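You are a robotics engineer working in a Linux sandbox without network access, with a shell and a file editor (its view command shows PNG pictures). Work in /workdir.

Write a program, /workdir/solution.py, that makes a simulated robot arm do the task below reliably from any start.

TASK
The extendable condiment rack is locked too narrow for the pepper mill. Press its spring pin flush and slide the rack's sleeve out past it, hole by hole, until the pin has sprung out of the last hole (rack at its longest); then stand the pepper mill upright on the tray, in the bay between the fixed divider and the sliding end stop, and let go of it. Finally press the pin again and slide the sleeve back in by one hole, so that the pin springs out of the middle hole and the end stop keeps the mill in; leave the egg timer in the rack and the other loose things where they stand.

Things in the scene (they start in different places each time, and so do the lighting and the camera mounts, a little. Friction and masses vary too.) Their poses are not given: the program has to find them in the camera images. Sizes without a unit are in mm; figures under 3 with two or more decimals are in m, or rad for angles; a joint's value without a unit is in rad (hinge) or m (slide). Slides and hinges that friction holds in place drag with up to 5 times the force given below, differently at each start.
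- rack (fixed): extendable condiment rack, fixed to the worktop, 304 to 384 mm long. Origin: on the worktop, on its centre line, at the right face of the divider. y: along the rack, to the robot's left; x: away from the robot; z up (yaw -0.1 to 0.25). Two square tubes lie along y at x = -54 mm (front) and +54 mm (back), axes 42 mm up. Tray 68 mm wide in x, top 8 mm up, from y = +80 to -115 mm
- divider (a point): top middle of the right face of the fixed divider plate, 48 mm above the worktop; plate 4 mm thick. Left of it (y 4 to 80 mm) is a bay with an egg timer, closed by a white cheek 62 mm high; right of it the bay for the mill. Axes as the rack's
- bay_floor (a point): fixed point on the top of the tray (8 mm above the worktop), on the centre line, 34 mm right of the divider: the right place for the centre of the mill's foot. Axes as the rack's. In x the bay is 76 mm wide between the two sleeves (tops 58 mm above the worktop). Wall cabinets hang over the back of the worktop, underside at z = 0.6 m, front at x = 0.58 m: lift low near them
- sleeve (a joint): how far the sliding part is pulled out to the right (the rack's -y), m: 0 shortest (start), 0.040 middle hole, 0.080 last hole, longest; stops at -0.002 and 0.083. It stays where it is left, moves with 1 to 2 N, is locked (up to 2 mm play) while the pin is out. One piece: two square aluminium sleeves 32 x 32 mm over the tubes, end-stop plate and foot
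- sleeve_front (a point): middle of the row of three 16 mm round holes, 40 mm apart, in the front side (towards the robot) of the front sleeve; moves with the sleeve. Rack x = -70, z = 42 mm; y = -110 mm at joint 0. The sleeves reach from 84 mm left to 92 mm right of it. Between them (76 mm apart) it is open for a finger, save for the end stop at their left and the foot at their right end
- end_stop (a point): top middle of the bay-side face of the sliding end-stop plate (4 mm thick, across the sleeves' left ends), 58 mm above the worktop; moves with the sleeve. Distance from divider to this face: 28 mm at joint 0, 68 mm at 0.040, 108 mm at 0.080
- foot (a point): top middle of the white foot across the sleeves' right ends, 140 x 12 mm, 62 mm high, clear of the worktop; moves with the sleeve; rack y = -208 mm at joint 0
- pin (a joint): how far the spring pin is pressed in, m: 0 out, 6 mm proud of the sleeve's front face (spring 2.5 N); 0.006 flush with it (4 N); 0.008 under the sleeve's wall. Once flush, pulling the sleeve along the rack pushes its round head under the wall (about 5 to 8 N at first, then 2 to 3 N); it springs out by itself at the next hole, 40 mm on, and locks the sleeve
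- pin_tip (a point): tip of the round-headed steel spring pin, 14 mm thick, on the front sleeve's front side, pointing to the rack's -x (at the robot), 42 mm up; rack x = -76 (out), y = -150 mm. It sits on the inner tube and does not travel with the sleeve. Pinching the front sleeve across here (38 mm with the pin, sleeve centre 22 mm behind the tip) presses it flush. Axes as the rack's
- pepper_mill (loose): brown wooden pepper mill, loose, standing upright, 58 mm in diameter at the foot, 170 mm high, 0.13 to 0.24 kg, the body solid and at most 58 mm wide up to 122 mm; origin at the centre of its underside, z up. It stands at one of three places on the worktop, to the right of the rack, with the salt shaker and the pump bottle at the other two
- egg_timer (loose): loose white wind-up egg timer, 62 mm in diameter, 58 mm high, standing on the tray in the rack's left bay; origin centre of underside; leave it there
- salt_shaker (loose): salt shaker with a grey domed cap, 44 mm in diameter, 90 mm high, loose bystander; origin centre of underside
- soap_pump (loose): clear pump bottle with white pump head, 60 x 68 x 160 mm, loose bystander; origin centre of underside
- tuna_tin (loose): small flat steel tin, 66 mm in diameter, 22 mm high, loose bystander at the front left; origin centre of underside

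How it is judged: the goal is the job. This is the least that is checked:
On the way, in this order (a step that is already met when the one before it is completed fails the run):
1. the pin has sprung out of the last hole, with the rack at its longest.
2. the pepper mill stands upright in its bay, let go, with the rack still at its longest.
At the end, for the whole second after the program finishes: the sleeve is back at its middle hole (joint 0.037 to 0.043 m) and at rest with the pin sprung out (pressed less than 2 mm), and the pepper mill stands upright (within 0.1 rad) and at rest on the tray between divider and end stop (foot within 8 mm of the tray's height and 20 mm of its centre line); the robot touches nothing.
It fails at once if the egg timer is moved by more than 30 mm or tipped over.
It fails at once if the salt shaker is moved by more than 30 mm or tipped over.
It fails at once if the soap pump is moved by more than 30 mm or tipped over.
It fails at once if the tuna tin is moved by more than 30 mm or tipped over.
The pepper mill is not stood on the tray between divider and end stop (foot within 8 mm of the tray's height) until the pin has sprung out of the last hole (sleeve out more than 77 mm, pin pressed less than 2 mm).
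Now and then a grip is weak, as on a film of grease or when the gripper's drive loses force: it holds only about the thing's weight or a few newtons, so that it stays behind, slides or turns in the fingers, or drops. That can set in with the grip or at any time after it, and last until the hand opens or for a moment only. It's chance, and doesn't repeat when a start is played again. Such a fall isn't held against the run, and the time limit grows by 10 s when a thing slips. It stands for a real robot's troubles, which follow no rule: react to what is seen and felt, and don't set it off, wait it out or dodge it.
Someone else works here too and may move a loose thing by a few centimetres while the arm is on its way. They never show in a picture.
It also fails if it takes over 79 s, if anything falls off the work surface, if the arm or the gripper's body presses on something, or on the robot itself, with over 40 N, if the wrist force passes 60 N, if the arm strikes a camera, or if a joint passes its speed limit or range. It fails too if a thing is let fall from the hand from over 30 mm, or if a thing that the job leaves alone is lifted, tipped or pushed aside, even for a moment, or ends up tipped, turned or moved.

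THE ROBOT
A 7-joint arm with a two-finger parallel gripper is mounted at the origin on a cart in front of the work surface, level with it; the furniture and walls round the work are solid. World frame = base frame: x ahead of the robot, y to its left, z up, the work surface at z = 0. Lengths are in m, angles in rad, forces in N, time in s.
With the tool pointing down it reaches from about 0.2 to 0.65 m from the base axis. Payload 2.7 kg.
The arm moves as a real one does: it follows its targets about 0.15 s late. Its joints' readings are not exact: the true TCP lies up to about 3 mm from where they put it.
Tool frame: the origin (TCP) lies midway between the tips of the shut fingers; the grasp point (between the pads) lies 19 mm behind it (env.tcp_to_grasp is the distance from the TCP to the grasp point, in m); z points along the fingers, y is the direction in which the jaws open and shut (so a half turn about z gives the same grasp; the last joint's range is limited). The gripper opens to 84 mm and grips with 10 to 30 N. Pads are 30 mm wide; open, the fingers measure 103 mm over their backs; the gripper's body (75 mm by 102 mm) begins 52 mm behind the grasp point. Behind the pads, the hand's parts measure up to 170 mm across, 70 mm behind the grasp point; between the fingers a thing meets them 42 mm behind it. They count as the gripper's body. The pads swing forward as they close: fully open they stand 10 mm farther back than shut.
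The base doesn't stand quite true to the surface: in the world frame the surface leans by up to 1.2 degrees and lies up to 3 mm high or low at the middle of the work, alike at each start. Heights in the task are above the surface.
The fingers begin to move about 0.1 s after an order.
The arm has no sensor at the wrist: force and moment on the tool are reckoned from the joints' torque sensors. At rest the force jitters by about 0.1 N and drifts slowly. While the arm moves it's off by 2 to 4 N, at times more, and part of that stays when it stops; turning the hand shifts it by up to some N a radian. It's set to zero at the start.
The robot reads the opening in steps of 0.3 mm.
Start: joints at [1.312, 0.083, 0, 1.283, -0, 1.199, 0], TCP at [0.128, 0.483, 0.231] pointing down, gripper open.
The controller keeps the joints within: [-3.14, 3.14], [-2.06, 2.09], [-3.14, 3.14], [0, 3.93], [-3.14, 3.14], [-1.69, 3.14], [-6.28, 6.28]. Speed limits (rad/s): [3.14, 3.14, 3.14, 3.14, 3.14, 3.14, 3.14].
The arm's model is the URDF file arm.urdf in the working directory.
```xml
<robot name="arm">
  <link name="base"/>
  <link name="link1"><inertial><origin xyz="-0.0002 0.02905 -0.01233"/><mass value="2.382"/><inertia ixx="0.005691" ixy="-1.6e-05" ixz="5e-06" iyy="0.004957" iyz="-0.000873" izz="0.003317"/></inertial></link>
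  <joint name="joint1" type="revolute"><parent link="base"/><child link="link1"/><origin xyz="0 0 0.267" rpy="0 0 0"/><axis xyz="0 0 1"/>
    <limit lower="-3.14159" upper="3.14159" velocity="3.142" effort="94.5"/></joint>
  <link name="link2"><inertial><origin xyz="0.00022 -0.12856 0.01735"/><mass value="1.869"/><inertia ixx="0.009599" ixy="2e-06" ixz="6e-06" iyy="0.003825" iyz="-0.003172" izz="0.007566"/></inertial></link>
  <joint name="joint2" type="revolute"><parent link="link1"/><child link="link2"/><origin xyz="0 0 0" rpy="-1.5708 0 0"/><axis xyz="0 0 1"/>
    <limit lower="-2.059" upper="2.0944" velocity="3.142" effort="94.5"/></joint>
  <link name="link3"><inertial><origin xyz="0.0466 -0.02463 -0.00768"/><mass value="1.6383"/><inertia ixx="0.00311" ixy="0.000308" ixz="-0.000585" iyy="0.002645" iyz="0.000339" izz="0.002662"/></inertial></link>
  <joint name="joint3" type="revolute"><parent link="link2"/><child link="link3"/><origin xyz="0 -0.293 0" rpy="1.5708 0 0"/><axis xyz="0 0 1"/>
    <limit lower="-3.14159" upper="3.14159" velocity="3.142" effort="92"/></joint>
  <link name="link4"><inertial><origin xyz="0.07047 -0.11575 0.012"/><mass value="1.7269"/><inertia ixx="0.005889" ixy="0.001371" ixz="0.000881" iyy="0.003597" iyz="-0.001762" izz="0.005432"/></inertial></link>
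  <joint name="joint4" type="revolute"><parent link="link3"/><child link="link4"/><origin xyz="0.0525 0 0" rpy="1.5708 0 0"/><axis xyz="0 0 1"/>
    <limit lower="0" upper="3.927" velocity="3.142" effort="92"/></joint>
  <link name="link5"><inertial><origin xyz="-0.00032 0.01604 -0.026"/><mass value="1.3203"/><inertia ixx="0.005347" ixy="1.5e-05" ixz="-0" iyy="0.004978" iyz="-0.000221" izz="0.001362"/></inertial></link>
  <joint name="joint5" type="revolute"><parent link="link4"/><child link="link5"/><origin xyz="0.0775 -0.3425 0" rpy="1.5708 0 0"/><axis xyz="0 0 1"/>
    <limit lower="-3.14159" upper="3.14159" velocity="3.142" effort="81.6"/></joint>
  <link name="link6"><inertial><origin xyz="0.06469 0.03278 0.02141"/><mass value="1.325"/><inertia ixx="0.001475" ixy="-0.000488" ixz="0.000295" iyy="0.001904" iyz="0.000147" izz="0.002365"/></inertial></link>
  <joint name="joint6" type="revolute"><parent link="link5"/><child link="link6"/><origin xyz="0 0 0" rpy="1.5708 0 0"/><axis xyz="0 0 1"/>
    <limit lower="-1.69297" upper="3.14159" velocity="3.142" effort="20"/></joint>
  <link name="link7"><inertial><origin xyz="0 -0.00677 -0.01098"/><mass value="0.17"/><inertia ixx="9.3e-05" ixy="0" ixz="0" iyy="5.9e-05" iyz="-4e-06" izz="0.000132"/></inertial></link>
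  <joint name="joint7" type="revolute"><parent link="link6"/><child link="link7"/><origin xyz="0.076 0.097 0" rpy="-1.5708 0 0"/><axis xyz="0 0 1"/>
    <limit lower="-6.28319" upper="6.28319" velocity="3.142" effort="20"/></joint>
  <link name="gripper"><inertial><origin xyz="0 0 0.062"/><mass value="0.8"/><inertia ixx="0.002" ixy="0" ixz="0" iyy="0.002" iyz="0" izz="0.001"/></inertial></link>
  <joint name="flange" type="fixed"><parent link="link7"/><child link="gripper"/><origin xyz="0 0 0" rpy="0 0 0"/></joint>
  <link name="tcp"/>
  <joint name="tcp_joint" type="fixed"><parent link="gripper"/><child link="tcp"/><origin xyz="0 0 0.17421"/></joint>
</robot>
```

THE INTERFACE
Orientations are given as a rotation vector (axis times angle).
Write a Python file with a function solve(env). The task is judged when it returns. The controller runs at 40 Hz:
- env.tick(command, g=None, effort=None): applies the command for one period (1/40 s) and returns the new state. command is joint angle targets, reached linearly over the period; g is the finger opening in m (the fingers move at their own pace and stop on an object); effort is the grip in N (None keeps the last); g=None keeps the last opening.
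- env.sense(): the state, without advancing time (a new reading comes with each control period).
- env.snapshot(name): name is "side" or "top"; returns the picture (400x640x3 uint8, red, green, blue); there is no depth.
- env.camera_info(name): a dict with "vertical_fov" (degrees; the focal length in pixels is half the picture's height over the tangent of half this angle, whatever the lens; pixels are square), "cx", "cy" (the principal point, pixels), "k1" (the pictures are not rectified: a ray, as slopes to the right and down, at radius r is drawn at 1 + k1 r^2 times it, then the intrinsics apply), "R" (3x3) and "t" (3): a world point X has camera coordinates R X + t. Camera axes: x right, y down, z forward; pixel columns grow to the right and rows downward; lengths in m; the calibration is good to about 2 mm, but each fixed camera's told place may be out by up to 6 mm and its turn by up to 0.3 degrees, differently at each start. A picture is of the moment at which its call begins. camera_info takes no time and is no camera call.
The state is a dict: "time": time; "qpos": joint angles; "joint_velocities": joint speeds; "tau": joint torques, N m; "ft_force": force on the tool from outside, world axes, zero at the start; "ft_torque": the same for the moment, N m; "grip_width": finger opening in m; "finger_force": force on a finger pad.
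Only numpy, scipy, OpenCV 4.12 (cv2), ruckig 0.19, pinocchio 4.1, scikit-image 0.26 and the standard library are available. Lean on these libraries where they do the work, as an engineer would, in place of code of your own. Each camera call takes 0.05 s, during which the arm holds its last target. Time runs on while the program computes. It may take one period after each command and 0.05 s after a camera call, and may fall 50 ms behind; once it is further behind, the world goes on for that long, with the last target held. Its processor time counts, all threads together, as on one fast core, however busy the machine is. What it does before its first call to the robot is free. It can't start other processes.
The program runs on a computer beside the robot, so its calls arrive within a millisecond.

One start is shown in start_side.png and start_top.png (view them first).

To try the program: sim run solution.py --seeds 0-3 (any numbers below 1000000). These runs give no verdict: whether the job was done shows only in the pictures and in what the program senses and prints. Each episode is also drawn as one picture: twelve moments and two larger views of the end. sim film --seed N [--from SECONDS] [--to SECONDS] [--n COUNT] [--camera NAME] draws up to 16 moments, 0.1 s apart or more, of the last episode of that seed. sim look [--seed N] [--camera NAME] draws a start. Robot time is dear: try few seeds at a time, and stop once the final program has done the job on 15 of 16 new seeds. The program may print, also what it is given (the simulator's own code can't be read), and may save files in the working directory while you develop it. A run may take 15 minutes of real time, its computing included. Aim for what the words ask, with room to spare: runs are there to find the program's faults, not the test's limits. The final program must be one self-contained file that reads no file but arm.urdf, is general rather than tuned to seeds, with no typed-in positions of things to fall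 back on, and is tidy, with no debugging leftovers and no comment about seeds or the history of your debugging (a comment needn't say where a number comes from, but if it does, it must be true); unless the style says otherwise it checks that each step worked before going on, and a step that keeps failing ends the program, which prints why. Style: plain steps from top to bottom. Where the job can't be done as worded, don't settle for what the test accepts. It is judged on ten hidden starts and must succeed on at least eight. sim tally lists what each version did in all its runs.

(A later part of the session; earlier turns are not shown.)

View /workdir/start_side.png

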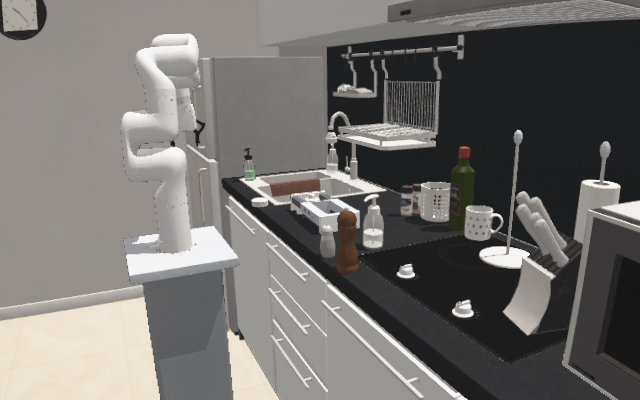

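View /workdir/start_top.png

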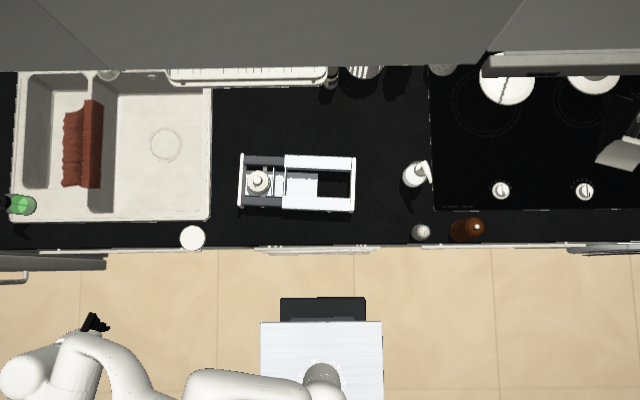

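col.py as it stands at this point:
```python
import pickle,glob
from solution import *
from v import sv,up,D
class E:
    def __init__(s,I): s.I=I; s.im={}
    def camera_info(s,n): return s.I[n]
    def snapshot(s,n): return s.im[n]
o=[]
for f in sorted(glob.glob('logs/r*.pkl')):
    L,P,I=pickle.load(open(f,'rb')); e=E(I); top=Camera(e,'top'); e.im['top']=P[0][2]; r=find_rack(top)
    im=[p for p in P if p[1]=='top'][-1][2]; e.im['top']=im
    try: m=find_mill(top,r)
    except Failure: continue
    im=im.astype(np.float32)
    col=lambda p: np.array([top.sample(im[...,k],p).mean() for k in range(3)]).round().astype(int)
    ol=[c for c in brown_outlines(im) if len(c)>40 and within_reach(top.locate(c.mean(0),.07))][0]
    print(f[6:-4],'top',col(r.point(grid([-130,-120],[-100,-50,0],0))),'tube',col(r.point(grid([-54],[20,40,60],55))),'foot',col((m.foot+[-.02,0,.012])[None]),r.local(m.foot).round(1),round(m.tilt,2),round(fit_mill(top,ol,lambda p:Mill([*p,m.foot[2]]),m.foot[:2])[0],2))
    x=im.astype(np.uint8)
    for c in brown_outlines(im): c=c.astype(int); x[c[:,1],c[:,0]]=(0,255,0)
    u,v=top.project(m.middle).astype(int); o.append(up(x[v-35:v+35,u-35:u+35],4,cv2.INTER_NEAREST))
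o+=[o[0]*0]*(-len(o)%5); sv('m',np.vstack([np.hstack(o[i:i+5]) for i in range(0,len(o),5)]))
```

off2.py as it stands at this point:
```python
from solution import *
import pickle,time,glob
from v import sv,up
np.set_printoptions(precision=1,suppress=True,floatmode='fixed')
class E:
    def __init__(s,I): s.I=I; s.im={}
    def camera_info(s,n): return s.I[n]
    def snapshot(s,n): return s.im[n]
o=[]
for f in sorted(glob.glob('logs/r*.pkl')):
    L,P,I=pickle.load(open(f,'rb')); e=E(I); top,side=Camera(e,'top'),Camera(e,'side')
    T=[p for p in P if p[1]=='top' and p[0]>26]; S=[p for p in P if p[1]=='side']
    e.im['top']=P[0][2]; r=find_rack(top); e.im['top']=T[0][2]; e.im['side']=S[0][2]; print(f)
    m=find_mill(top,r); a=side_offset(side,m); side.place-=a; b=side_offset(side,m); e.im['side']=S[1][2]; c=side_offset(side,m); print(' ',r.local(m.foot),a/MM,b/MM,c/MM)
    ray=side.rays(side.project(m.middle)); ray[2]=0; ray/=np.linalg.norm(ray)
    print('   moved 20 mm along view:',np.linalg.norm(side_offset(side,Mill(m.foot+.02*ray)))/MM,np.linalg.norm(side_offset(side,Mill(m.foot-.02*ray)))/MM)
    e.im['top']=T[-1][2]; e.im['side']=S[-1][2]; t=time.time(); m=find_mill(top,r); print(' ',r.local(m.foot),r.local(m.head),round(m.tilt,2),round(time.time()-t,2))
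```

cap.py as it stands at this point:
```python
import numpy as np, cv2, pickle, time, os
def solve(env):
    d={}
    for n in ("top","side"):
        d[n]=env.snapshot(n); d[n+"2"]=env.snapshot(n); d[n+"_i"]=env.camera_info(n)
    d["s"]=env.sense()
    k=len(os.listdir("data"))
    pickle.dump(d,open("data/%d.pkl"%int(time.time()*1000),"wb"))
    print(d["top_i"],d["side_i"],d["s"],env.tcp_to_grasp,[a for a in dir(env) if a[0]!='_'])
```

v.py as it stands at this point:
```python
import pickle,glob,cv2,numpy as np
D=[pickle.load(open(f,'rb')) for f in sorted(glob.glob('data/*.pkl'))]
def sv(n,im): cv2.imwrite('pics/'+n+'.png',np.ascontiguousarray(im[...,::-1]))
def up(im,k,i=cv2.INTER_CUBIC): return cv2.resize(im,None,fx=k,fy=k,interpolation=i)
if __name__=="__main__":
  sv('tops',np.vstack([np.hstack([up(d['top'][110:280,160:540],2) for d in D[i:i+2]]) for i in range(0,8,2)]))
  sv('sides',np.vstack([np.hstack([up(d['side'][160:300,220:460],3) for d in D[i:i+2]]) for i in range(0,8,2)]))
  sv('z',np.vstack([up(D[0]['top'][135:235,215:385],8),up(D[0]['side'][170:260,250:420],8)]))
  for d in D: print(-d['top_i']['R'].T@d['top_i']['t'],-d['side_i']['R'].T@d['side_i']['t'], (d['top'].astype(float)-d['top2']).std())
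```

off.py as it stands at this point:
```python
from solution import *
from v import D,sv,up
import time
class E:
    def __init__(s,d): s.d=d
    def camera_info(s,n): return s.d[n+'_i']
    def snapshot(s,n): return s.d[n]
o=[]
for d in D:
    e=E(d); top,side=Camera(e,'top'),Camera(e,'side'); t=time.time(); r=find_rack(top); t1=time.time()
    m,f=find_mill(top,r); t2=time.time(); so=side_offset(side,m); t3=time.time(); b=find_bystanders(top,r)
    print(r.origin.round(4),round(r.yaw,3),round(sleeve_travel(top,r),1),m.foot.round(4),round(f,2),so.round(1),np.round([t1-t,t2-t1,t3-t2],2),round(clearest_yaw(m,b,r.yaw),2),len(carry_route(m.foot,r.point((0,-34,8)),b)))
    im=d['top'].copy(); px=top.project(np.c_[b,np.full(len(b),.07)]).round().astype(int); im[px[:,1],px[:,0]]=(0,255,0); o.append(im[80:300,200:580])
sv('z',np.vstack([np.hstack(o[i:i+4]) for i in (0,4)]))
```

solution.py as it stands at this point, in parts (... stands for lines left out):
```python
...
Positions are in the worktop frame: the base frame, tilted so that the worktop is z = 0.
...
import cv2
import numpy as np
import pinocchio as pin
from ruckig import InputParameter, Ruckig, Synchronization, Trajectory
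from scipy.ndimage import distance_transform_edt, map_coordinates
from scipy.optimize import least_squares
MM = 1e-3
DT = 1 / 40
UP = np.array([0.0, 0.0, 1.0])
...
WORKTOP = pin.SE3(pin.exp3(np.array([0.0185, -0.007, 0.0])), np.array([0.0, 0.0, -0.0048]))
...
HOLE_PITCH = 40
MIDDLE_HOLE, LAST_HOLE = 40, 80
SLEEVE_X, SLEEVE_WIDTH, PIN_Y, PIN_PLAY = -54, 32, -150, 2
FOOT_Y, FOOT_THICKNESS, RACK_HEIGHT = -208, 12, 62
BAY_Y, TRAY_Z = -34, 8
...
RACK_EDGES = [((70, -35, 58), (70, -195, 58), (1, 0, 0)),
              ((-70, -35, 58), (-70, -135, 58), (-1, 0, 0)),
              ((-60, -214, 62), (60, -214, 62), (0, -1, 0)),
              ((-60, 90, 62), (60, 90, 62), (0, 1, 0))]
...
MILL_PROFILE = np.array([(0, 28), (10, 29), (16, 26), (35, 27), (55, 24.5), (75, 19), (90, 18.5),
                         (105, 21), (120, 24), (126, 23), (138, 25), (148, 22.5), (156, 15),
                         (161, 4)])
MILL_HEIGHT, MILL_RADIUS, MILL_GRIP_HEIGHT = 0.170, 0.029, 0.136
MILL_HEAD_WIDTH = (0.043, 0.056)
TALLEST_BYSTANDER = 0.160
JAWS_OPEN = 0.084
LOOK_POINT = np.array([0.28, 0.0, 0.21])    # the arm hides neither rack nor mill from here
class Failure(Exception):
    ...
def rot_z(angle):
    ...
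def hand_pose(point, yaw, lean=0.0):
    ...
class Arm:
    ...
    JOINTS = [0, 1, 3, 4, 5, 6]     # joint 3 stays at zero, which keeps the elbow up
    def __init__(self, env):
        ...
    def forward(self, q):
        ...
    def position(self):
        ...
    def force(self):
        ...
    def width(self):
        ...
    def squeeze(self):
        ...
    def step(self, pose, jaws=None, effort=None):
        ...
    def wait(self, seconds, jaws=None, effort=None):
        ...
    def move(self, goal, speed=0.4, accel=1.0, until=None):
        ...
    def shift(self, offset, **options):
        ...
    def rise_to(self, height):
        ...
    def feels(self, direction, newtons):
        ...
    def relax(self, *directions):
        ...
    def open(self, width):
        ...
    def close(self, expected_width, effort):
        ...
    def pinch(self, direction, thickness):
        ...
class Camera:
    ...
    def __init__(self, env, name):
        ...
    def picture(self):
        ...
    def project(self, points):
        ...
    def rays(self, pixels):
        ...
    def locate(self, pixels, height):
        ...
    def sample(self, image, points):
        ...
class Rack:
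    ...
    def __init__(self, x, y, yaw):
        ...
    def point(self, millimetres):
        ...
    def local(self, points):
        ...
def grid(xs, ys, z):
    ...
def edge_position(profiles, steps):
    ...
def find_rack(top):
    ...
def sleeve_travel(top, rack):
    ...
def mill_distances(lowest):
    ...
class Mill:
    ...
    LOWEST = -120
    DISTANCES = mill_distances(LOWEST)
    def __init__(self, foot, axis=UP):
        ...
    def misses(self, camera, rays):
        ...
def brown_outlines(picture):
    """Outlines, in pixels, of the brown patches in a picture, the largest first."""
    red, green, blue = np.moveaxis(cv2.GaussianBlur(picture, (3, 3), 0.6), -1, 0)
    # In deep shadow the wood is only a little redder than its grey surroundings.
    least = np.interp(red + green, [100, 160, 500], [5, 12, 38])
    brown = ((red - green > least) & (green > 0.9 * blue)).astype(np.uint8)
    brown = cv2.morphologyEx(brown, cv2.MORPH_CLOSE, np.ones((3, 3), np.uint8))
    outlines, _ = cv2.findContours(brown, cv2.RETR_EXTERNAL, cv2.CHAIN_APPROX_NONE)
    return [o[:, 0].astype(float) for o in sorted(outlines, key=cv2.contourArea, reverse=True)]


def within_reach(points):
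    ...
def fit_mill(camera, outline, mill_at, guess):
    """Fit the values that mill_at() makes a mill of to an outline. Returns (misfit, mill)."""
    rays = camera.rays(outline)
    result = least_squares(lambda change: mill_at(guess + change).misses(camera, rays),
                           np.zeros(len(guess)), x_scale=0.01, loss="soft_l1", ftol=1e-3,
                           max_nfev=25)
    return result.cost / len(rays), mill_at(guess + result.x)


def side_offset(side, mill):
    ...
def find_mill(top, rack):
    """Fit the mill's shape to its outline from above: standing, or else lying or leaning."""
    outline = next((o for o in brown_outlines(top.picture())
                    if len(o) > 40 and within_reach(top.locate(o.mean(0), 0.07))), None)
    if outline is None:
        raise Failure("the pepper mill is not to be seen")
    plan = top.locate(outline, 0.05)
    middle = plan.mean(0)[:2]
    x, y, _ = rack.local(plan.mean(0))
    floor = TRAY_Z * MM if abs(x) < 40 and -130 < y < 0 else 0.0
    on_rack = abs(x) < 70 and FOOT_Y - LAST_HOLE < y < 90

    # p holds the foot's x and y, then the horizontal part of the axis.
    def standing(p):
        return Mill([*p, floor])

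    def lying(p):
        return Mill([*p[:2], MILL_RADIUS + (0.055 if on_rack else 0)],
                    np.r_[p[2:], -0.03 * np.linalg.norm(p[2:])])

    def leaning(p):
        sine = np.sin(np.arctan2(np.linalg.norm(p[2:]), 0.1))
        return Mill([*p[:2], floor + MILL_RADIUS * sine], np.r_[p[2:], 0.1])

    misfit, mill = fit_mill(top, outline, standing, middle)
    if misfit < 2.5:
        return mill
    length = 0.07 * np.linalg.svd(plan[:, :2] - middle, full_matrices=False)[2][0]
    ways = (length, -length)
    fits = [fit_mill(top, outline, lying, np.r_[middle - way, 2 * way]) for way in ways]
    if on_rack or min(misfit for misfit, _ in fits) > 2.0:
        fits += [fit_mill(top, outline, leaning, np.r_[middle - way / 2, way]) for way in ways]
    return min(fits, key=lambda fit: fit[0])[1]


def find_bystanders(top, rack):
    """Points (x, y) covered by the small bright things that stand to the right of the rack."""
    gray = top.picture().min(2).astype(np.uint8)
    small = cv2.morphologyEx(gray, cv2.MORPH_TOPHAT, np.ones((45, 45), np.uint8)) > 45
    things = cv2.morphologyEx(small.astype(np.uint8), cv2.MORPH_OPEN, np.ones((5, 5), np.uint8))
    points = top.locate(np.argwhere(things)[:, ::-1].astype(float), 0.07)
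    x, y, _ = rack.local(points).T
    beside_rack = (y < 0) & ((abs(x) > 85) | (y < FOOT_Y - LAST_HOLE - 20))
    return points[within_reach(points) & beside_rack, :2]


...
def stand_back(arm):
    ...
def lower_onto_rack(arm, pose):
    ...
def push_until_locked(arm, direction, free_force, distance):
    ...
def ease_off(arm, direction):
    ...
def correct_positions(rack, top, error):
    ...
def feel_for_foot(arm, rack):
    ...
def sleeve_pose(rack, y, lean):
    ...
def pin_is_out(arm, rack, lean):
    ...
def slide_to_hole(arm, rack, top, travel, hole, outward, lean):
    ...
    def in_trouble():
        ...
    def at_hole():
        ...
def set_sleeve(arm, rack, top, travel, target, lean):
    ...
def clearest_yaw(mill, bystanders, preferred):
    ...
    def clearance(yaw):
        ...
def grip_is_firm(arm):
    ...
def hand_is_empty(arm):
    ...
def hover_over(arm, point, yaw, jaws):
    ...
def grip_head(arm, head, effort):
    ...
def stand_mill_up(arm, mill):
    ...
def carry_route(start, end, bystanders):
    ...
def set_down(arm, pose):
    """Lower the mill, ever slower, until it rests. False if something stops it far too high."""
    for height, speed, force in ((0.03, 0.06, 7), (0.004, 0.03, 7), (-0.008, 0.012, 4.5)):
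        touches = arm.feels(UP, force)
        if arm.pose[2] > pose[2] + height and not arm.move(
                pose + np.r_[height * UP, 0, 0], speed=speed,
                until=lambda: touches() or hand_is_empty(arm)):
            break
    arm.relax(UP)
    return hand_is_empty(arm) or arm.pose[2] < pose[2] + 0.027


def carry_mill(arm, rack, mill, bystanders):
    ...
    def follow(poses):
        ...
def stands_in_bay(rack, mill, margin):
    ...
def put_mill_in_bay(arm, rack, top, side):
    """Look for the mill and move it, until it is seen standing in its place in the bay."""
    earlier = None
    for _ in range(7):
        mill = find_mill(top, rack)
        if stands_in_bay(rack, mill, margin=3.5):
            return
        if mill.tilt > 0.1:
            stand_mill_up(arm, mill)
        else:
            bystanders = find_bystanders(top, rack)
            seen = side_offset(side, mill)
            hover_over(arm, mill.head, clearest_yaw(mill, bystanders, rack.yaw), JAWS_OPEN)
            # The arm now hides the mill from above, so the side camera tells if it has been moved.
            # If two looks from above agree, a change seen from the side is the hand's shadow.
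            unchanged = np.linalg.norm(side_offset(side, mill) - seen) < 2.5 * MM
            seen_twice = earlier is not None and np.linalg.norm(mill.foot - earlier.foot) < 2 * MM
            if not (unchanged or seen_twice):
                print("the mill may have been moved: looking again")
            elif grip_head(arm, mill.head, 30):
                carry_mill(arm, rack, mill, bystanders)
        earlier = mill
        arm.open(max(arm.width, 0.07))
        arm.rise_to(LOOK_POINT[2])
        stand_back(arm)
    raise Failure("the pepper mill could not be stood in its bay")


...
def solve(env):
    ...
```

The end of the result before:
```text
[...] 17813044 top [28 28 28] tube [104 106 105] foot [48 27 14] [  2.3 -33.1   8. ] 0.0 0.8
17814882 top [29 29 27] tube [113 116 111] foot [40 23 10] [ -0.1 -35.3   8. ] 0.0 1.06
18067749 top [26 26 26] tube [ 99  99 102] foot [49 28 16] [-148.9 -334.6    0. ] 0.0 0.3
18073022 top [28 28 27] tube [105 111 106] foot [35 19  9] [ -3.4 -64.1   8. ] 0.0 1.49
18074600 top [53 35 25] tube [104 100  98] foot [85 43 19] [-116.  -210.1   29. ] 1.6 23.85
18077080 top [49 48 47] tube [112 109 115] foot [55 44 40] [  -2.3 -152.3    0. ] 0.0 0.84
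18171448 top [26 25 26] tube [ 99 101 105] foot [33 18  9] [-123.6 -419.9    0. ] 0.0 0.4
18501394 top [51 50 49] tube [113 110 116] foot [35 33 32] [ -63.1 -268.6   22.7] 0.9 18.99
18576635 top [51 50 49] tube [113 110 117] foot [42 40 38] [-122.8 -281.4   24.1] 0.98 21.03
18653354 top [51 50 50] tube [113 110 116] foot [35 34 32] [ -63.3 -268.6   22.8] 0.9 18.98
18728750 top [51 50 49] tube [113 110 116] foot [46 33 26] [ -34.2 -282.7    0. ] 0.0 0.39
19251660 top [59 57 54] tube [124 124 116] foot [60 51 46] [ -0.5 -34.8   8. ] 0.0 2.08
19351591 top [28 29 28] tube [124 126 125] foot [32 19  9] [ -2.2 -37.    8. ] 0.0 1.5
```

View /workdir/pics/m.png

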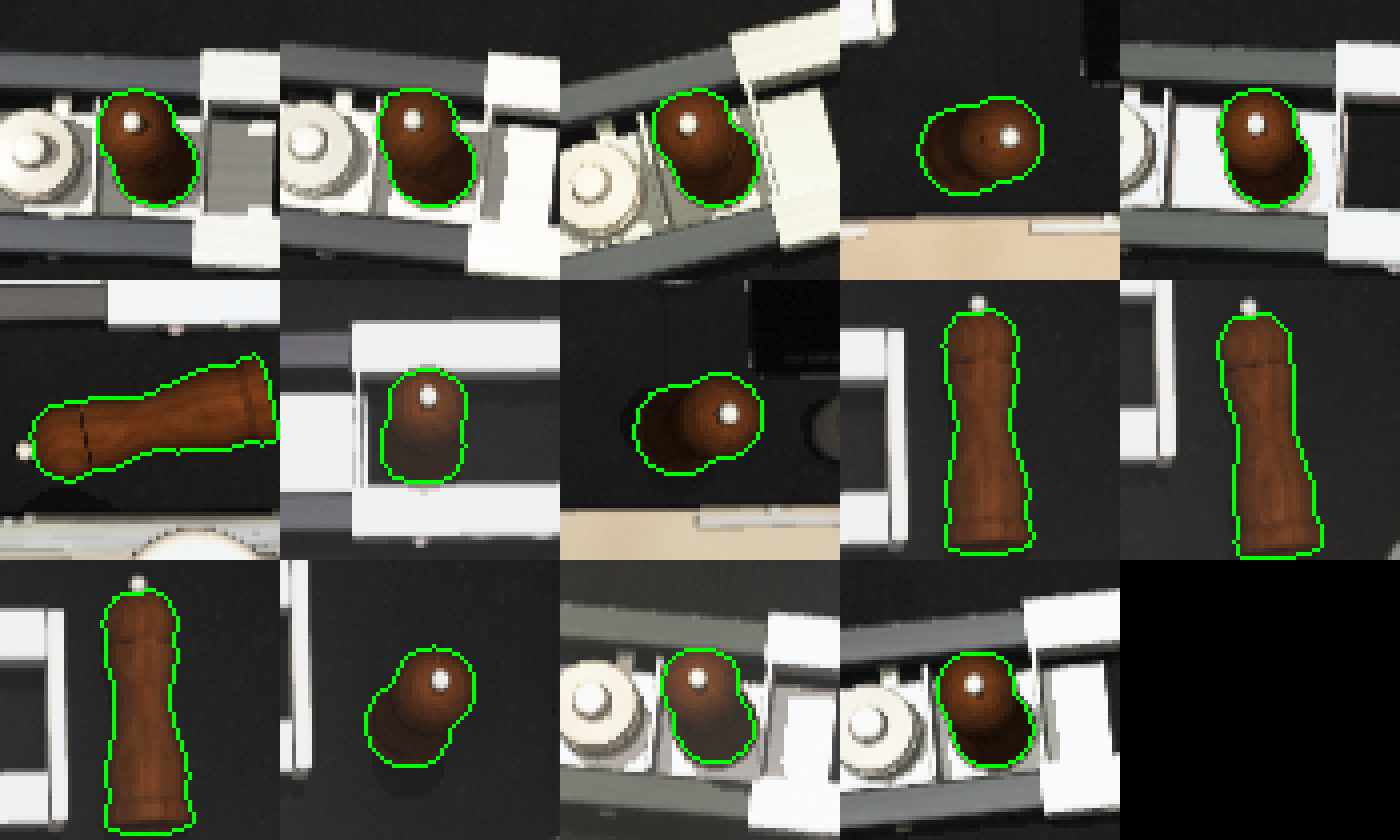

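```bash
cd /workdir; python - <<'E'
s=open('solution.py').read()
def rep(a,b):
    global s
    assert s.count(a)==1,a
    s=s.replace(a,b)
rep('''    result = least_squares(lambda change: mill_at(guess + change).misses(camera, rays),
                           np.zeros(len(guess)), x_scale=0.01, loss="soft_l1", ftol=1e-3,
                           max_nfev=25)
''','''
    def residuals(change):
        misses = mill_at(guess + change).misses(camera, rays)
        return misses - np.clip(misses.mean(), -2, 0)   # white surroundings eat into the outline

    result = least_squares(residuals, np.zeros(len(guess)), x_scale=0.01, loss="soft_l1",
                           ftol=1e-3, max_nfev=25)
''')
rep("misfit < 2.5","misfit < 3.5")
rep('''            # The arm now hides the mill from above, so''','''            arm.move(hand_pose(mill.foot + (MILL_HEIGHT + 0.002) * UP, arm.pose[3]))
            # The arm now hides the mill from above, so''')
rep("((0.03, 0.06, 7)","((0.03, 0.05, 7)")
open('solution.py','w').write(s)
E
python col.py | cut -d']' -f4-; python off2.py 2>&1 | grep -v logs | head -24
sed -i 's/^    print(d.*$//' cap.py; sim run cap.py --seeds 200-223 >/dev/null
cat > off.py <<'E'
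from solution import *
from v import D,sv,up
class E:
    def __init__(s,d): s.d=d; s.k=''
    def camera_info(s,n): return s.d[n+'_i']
    def snapshot(s,n): return s.d[n+s.k]
o=[]
for d in D[8:]:
    e=E(d); top,side=Camera(e,'top'),Camera(e,'side'); r=find_rack(top)
    m=find_mill(top,r); so=side_offset(side,m); b=find_bystanders(top,r); e.k='2'; s2=side_offset(side,m)
    ol=[c for c in brown_outlines(top.picture()) if len(c)>40 and within_reach(top.locate(c.mean(0),.07))][0]
    print(r.origin[:2].round(3),round(r.yaw,3),round(sleeve_travel(top,r),1),m.foot[:2].round(3),m.tilt,round(fit_mill(top,ol,lambda p:Mill([*p,0]),m.foot[:2])[0],2),(so/MM).round(1),round(np.linalg.norm(s2-so)/MM,1),round(clearest_yaw(m,b,r.yaw),2),len(carry_route(m.foot,r.point((0,-34,8)),b)))
    im=d['top'].copy(); px=top.project(np.c_[b,np.full(len(b),.07)]).round().astype(int); im[px[:,1],px[:,0]]=(0,160,255)
    for c in brown_outlines(top.picture()): c=c.astype(int); im[c[:,1],c[:,0]]=(0,255,0)
    for a,bb,_ in RACK_EDGES: cv2.line(im,*[tuple(top.project(r.point(p)).round().astype(int).tolist()) for p in (a,bb)],(255,0,0))
    o.append(im[110:280,200:540])
sv('z',up(np.vstack([np.hstack(o[i:i+4]) for i in range(0,24,4)]),1.3))
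E
python off.py
```

View /workdir/pics/z.png

```text
 [  1.1 -34.4   8. ] 0.0 0.46
 [  2.2 -33.2   8. ] 0.0 0.44
 [ -0.1 -35.5   8. ] 0.0 0.25
 [-148.9 -334.6    0. ] 0.0 0.29
 [ -3.4 -64.    8. ] 0.0 0.25
 [-116.1 -210.1   29. ] 1.6 23.85
 [  -2.1 -152.5    0. ] 0.0 0.37
 [-123.6 -419.9    0. ] 0.0 0.19
 [ -64.9 -268.3   23.4] 0.94 18.97
 [-125.8 -281.6   25.3] 1.06 20.98
 [ -65.  -268.3   23.5] 0.94 18.96
 [ -34.2 -282.7    0. ] 0.0 0.39
 [  1.1 -34.7   8. ] 0.0 0.58
 [ -2.5 -36.9   8. ] 0.0 0.38
  [  66.5 -388.7    0.0] [-4.8  2.9  2.7] [0.0 0.0 0.0] [-0.0 -0.0 -0.0]
   moved 20 mm along view: 6.014221158262761 5.571459286376772
  [  1.1 -34.4   8.0] [  1.1 -34.4 144.0] 0.0 0.02
  [ -89.6 -501.6    0.0] [-3.5 -0.0 -5.7] [-0.0 -0.0 -0.0] [ 0.0 -0.2 -0.5]
   moved 20 mm along view: 7.188988034271496 6.115221441218814
  [  2.2 -33.2   8.0] [  2.2 -33.2 144.0] 0.0 0.02
  [-231.0 -387.9    0.0] [ 8.5 -6.1 -6.9] [0.0 0.0 0.0] [-0.1 -0.1 -0.4]
   moved 20 mm along view: 6.623140148477945 6.011283132848107
  [ -0.1 -35.5   8.0] [ -0.1 -35.5 144.0] 0.0 0.02
  [-158.0 -351.2    0.0] [-0.7 -1.0 -4.4] [0.0 0.0 0.1] [ 0.0 -0.3 -0.8]
   moved 20 mm along view: 6.914765084412467 5.5850904525995455
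  [-148.9 -334.6    0.0] [-148.9 -334.6  136.0] 0.0 0.02
  [  15.7 -393.2    0.0] [ 6.3 -4.1 -3.7] [0.0 0.0 0.0] [-0.0 -0.2 -0.9]
   moved 20 mm along view: 7.096410330824612 5.218181952089154
  [ -3.4 -64.0   8.0] [ -3.4 -64.0 144.0] 0.0 0.02
  [-169.5 -399.2    0.0] [-1.5  1.4  2.4] [0.0 0.0 0.0] [ 0.1 -0.2 -0.5]
   moved 20 mm along view: 6.673653518102829 5.506556836400961
  [-116.1 -210.1   29.0] [-142.0  -76.6   24.9] 1.6 0.1
  [ -19.1 -382.1    0.0] [0.3 0.4 1.7] [ 0.0 -0.0  0.0] [ 0.0 -0.0 -0.0]
   moved 20 mm along view: 6.052740283104021 5.950917460485077
  [  -2.1 -152.5    0.0] [  -2.1 -152.5  136.0] 0.0 0.02
  [-123.6 -420.0    0.0] [-7.7  3.1 -1.3] [0.0 0.0 0.0] [-0.1 -0.3 -1.2]
   moved 20 mm along view: 7.130334499555628 4.774270695076374
  [-123.6 -419.9    0.0] [-123.6 -419.9  136.0] 0.0 0.02
[0.52  0.135] 0.152 -0.7 [ 0.388 -0.373] 0.0 0.46 [-4.   3.3  5.6] 0.1 1.72 3
[0.548 0.145] 0.113 -1.2 [ 0.525 -0.268] 0.0 0.34 [ 6.5 -2.2  2.8] 0.0 0.11 2
[0.528 0.145] -0.032 -0.9 [ 0.379 -0.372] 0.0 0.21 [-1.9  1.5  2.4] 0.3 -1.08 3
[0.534 0.139] 0.001 -0.9 [ 0.398 -0.238] 0.0 0.54 [ 6.  -2.9 -0.8] 0.2 1.05 2
[0.529 0.155] -0.01 -0.9 [ 0.414 -0.251] 0.0 0.5 [-3.9  1.3 -1.7] 0.2 0.51 2
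[0.541 0.124] -0.014 -0.4 [ 0.536 -0.254] 0.0 0.44 [-2.4  0.6 -1.6] 0.1 -0.01 2
[0.508 0.137] 0.112 -0.8 [ 0.377 -0.37 ] 0.0 0.37 [-3.6  1.1 -2.1] 0.1 1.16 3
[0.539 0.131] 0.022 -1.6 [ 0.395 -0.249] 0.0 0.91 [ 3.4 -1.   1.7] 0.2 1.59 2
[0.546 0.15 ] 0.098 -1.3 [ 0.397 -0.371] 0.0 0.58 [ 6.7 -2.6  1.9] 0.5 1.67 3
[0.511 0.138] -0.092 -1.5 [ 0.374 -0.264] 0.0 0.48 [ 4.4 -0.4  5.6] 0.0 -0.62 2
[0.533 0.14 ] 0.126 -1.3 [ 0.396 -0.38 ] 0.0 0.67 [-4.7  4.7  9.3] 0.1 1.7 3
[0.53  0.126] 0.179 -1.2 [ 0.392 -0.362] 0.0 1.03 [ 2.2 -3.1 -6.9] 0.6 1.23 3
[0.519 0.13 ] 0.131 -1.3 [ 0.539 -0.257] 0.0 0.52 [ 2.3 -1.2 -0.7] 0.2 0.13 2
[0.529 0.154] 0.046 -1.1 [ 0.387 -0.37 ] 0.0 0.55 [-1.4 -1.2 -6. ] 0.1 1.62 3
[0.502 0.131] 0.221 -0.9 [ 0.554 -0.259] 0.0 0.33 [-1.2  3.   7.8] 0.1 0.22 2
[0.543 0.115] 0.205 -1.4 [ 0.527 -0.253] 0.0 0.38 [2.2 1.3 7.7] 0.4 0.2 2
[0.544 0.159] 0.118 -1.0 [ 0.382 -0.364] 0.0 0.34 [-0.1 -2.7 -9.4] 0.0 1.69 3
[0.544 0.162] 0.138 -1.3 [ 0.426 -0.288] 0.5468874747061264 4.51 [  3.2  -5.2 -12.7] 0.0 1.19 2
[0.546 0.145] 0.131 -0.5 [ 0.395 -0.259] 0.0 0.39 [-0.2  1.   3.4] 0.5 1.18 2
[0.545 0.122] 0.229 -1.2 [ 0.405 -0.141] 1.0272607413517443 101.8 [ -9.9  -6.8 -40. ] 20.9 0.23 2
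[0.531 0.131] 0.252 -1.7 [ 0.4   -0.254] 0.0 0.64 [ 3.2 -3.5 -6.7] 0.0 1.3 2
[0.519 0.129] 0.138 -1.0 [ 0.528 -0.263] 0.0 0.61 [ 5.5 -4.1 -5.9] 0.1 0.14 2
[0.517 0.15 ] 0.213 -1.6 [ 0.392 -0.255] 0.0 5.24 [-2.8 -1.  -7.5] 0.1 1.78 2
[0.545 0.142] 0.017 -0.7 [ 0.563 -0.253] 0.0 0.44 [-0.7 -0.5 -2.5] 0.1 0.02 2
```

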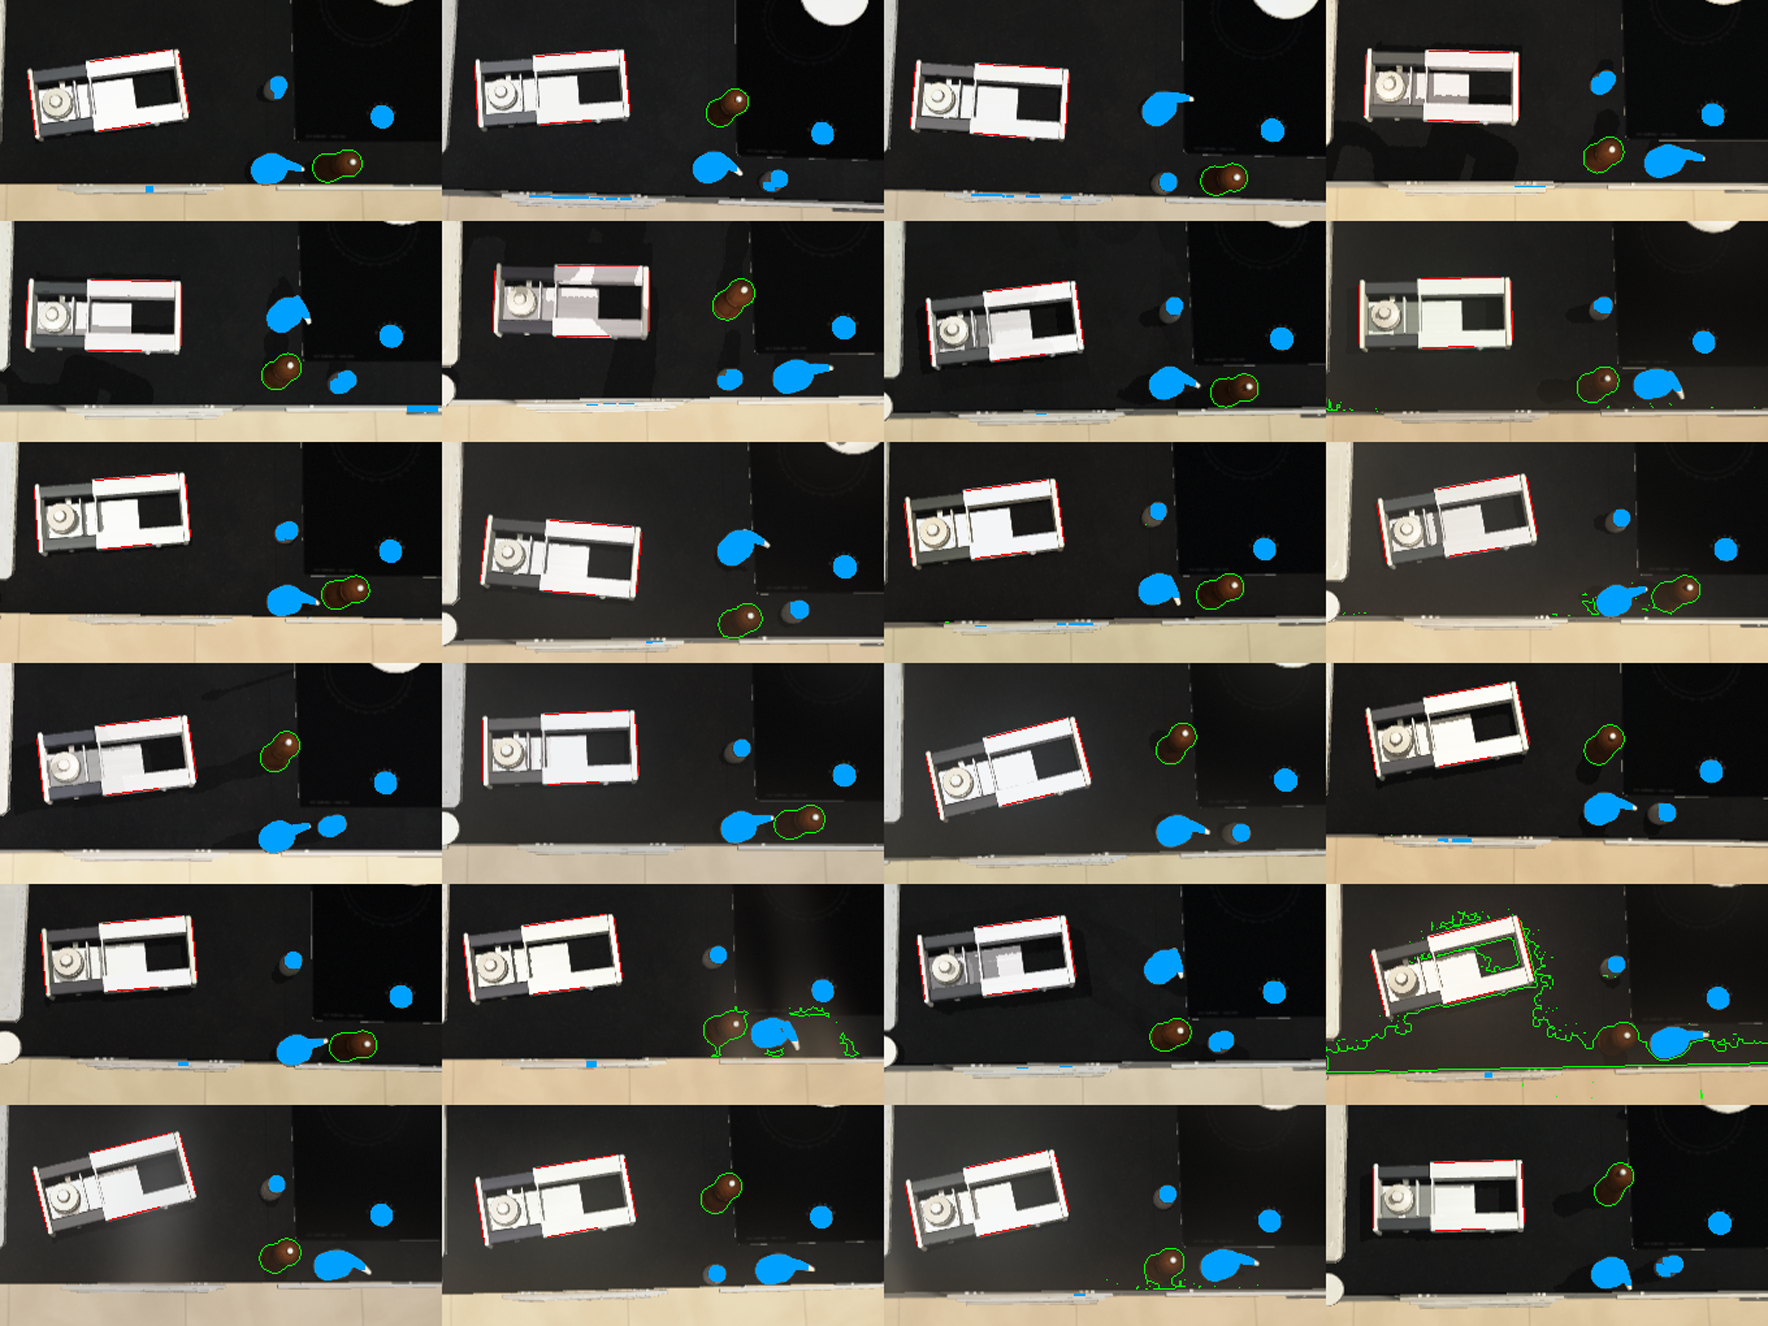

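```bash
cd /workdir; python - <<'E'
s=open('/workdir/solution.py').read()
a=s.index("    # In deep shadow"); b=s.index("    brown = cv2.morphologyEx(brown")
s=s[:a]+'''    # In deep shadow the wood is only a little redder than the worktop, which haze may tint.
    redness, least = red - green, np.interp(red + green, [100, 160, 500], [4.5, 9, 38])
    brown = redness > least + 8
    for _ in range(2):
        near_brown = cv2.dilate(brown.astype(np.uint8), np.ones((5, 5), np.uint8))
        worktop = ((red + green < 230) & (near_brown == 0)).astype(np.float32)
        tint = cv2.blur(redness * worktop, (41, 41)) / (cv2.blur(worktop, (41, 41)) + 0.01)
        brown = (redness - tint > least) & (green > 0.9 * blue)
'''+s[b:].replace("cv2.morphologyEx(brown, cv2","cv2.morphologyEx(brown.astype(np.uint8), cv2")
s=s.replace("cv2.morphologyEx(small.astype(np.uint8), cv2.MORPH_OPEN, np.ones((5, 5)","cv2.morphologyEx(small.astype(np.uint8), cv2.MORPH_OPEN, np.ones((5, 5)")
open('/workdir/solution.py','w').write(s)
E
python col.py | cut -d']' -f4-; python off2.py 2>&1 | grep -v logs | head -24; python off.py
```

View /workdir/pics/z.png

```text
 [  1.1 -34.4   8. ] 0.0 0.47
 [  2.3 -33.2   8. ] 0.0 0.54
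 [ -0.1 -35.6   8. ] 0.0 0.25
 [-148.8 -334.5    0. ] 0.0 0.31
 [ -3.6 -63.8   8. ] 0.0 0.32
 [-116.2 -210.3   29. ] 1.6 23.76
 [  -2.1 -152.6    0. ] 0.0 0.37
 [-123.6 -419.9    0. ] 0.0 0.19
 [ -65.8 -268.3   24. ] 0.97 18.83
 [-123.9 -281.7   24.8] 1.03 20.86
 [ -64.7 -268.2   23.4] 0.94 18.88
 [ -33.9 -282.8    0. ] 0.0 0.37
 [  0.9 -34.7   8. ] 0.0 0.6
 [ -2.9 -36.9   8. ] 0.0 0.41
  [  66.5 -388.7    0.0] [-4.9  3.0  2.8] [-0.0  0.0  0.0] [ 0.0 -0.0  0.0]
   moved 20 mm along view: 5.815841586247898 5.64263076947943
  [  1.1 -34.4   8.0] [  1.1 -34.4 144.0] 0.0 0.03
  [ -89.5 -501.6    0.0] [-3.5  0.0 -5.5] [-0.0 -0.0 -0.0] [ 0.1 -0.2 -0.7]
   moved 20 mm along view: 7.244243437695595 6.070367482978116
  [  2.3 -33.2   8.0] [  2.3 -33.2 144.0] 0.0 0.02
  [-230.7 -387.8    0.0] [ 8.4 -6.0 -6.8] [-0.0 -0.0 -0.0] [-0.1 -0.1 -0.5]
   moved 20 mm along view: 6.708669008847231 5.969506943947632
  [ -0.1 -35.6   8.0] [ -0.1 -35.6 144.0] 0.0 0.03
  [-157.8 -351.2    0.0] [-1.0 -0.9 -4.3] [-0.0 -0.0 -0.0] [-0.0 -0.3 -0.9]
   moved 20 mm along view: 6.9855028038879095 5.345112543190458
  [-148.8 -334.5    0.0] [-148.8 -334.5  136.0] 0.0 0.02
  [  15.9 -393.4    0.0] [ 6.2 -3.9 -3.4] [-0.0 -0.0 -0.0] [-0.1 -0.2 -0.8]
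   moved 20 mm along view: 6.978306515476067 5.403403915609143
  [ -3.6 -63.8   8.0] [ -3.6 -63.8 144.0] 0.0 0.03
  [-169.6 -399.3    0.0] [-1.4  1.3  2.5] [0.0 0.0 0.0] [-0.0 -0.1 -0.5]
   moved 20 mm along view: 6.642961987331348 5.605301530922654
  [-116.2 -210.3   29.0] [-142.0  -76.8   24.9] 1.6 0.1
  [ -19.1 -382.2    0.0] [0.4 0.4 1.8] [-0.0 -0.0 -0.0] [-0.0 -0.0 -0.1]
   moved 20 mm along view: 5.863087845270759 5.916649637474299
  [  -2.1 -152.6    0.0] [  -2.1 -152.6  136.0] 0.0 0.03
  [-123.6 -419.9    0.0] [-7.5  3.0 -1.4] [0.0 0.0 0.0] [-0.1 -0.2 -0.8]
   moved 20 mm along view: 6.917219714827776 5.237904580680878
  [-123.6 -419.9    0.0] [-123.6 -419.9  136.0] 0.0 0.03
[0.52  0.135] 0.152 -0.7 [ 0.388 -0.373] 0.0 0.45 [-4.1  3.3  5.6] 0.2 1.72 3
[0.548 0.145] 0.113 -1.2 [ 0.525 -0.268] 0.0 0.32 [ 6.5 -2.1  2.8] 0.1 0.11 2
[0.528 0.145] -0.032 -0.9 [ 0.379 -0.373] 0.0 0.24 [-2.   1.6  2.3] 0.4 -1.08 3
[0.534 0.139] 0.001 -0.9 [ 0.398 -0.238] 0.0 0.54 [ 6.  -2.8 -0.5] 0.5 1.05 2
[0.529 0.155] -0.01 -0.9 [ 0.414 -0.252] 0.0 0.58 [-4.2  1.3 -2. ] 0.2 0.51 2
[0.541 0.124] -0.014 -0.4 [ 0.536 -0.254] 0.0 0.47 [-2.5  0.7 -1.3] 0.2 -0.01 2
[0.508 0.137] 0.112 -0.8 [ 0.377 -0.37 ] 0.0 0.37 [-4.   1.2 -2. ] 0.1 1.16 3
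[0.539 0.131] 0.022 -1.6 [ 0.396 -0.249] 0.0 0.58 [ 3.  -0.7  2.2] 0.1 1.59 2
[0.546 0.15 ] 0.098 -1.3 [ 0.397 -0.371] 0.0 0.62 [ 6.6 -2.4  2.3] 0.1 1.67 3
[0.511 0.138] -0.092 -1.5 [ 0.375 -0.264] 0.0 0.46 [ 4.1 -0.3  5.6] 0.0 -0.62 2
[0.533 0.14 ] 0.126 -1.3 [ 0.396 -0.38 ] 0.0 0.66 [-4.6  4.6  9.2] 0.2 1.7 3
[0.53  0.126] 0.179 -1.2 [ 0.394 -0.364] 0.0 0.5 [ 0.3 -2.3 -7.1] 0.2 1.23 3
[0.519 0.13 ] 0.131 -1.3 [ 0.539 -0.257] 0.0 0.51 [ 2.4 -1.2 -0.5] 0.2 0.13 2
[0.529 0.154] 0.046 -1.1 [ 0.388 -0.371] 0.0 0.41 [-1.9 -0.9 -6. ] 0.1 1.62 3
[0.502 0.131] 0.221 -0.9 [ 0.554 -0.259] 0.0 0.32 [-1.1  3.   8. ] 0.1 0.22 2
[0.543 0.115] 0.205 -1.4 [ 0.527 -0.253] 0.0 0.35 [2.1 1.3 7.6] 0.0 0.2 2
[0.544 0.159] 0.118 -1.0 [ 0.383 -0.364] 0.0 0.36 [-0.2 -2.7 -9.3] 0.1 1.69 3
[0.544 0.162] 0.138 -1.3 [ 0.41  -0.256] 0.0 0.62 [-6.8  0.9 -7. ] 0.2 1.19 2
[0.546 0.145] 0.131 -0.5 [ 0.395 -0.259] 0.0 0.43 [-0.3  1.1  3.4] 0.0 1.18 2
[0.545 0.122] 0.229 -1.2 [ 0.406 -0.259] 0.0 0.19 [ -2.9  -1.6 -10.1] 0.5 1.28 2
[0.531 0.131] 0.252 -1.7 [ 0.4   -0.254] 0.0 0.46 [ 2.8 -3.3 -6.7] 0.0 1.3 2
[0.519 0.129] 0.138 -1.0 [ 0.528 -0.263] 0.0 0.6 [ 5.3 -4.  -5.9] 0.1 0.14 2
[0.517 0.15 ] 0.213 -1.6 [ 0.394 -0.255] 0.0 0.45 [-4.8 -0.3 -8.1] 0.1 1.26 2
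[0.545 0.142] 0.017 -0.7 [ 0.563 -0.253] 0.0 0.47 [-0.6 -0.5 -2.4] 0.1 0.02 2
```

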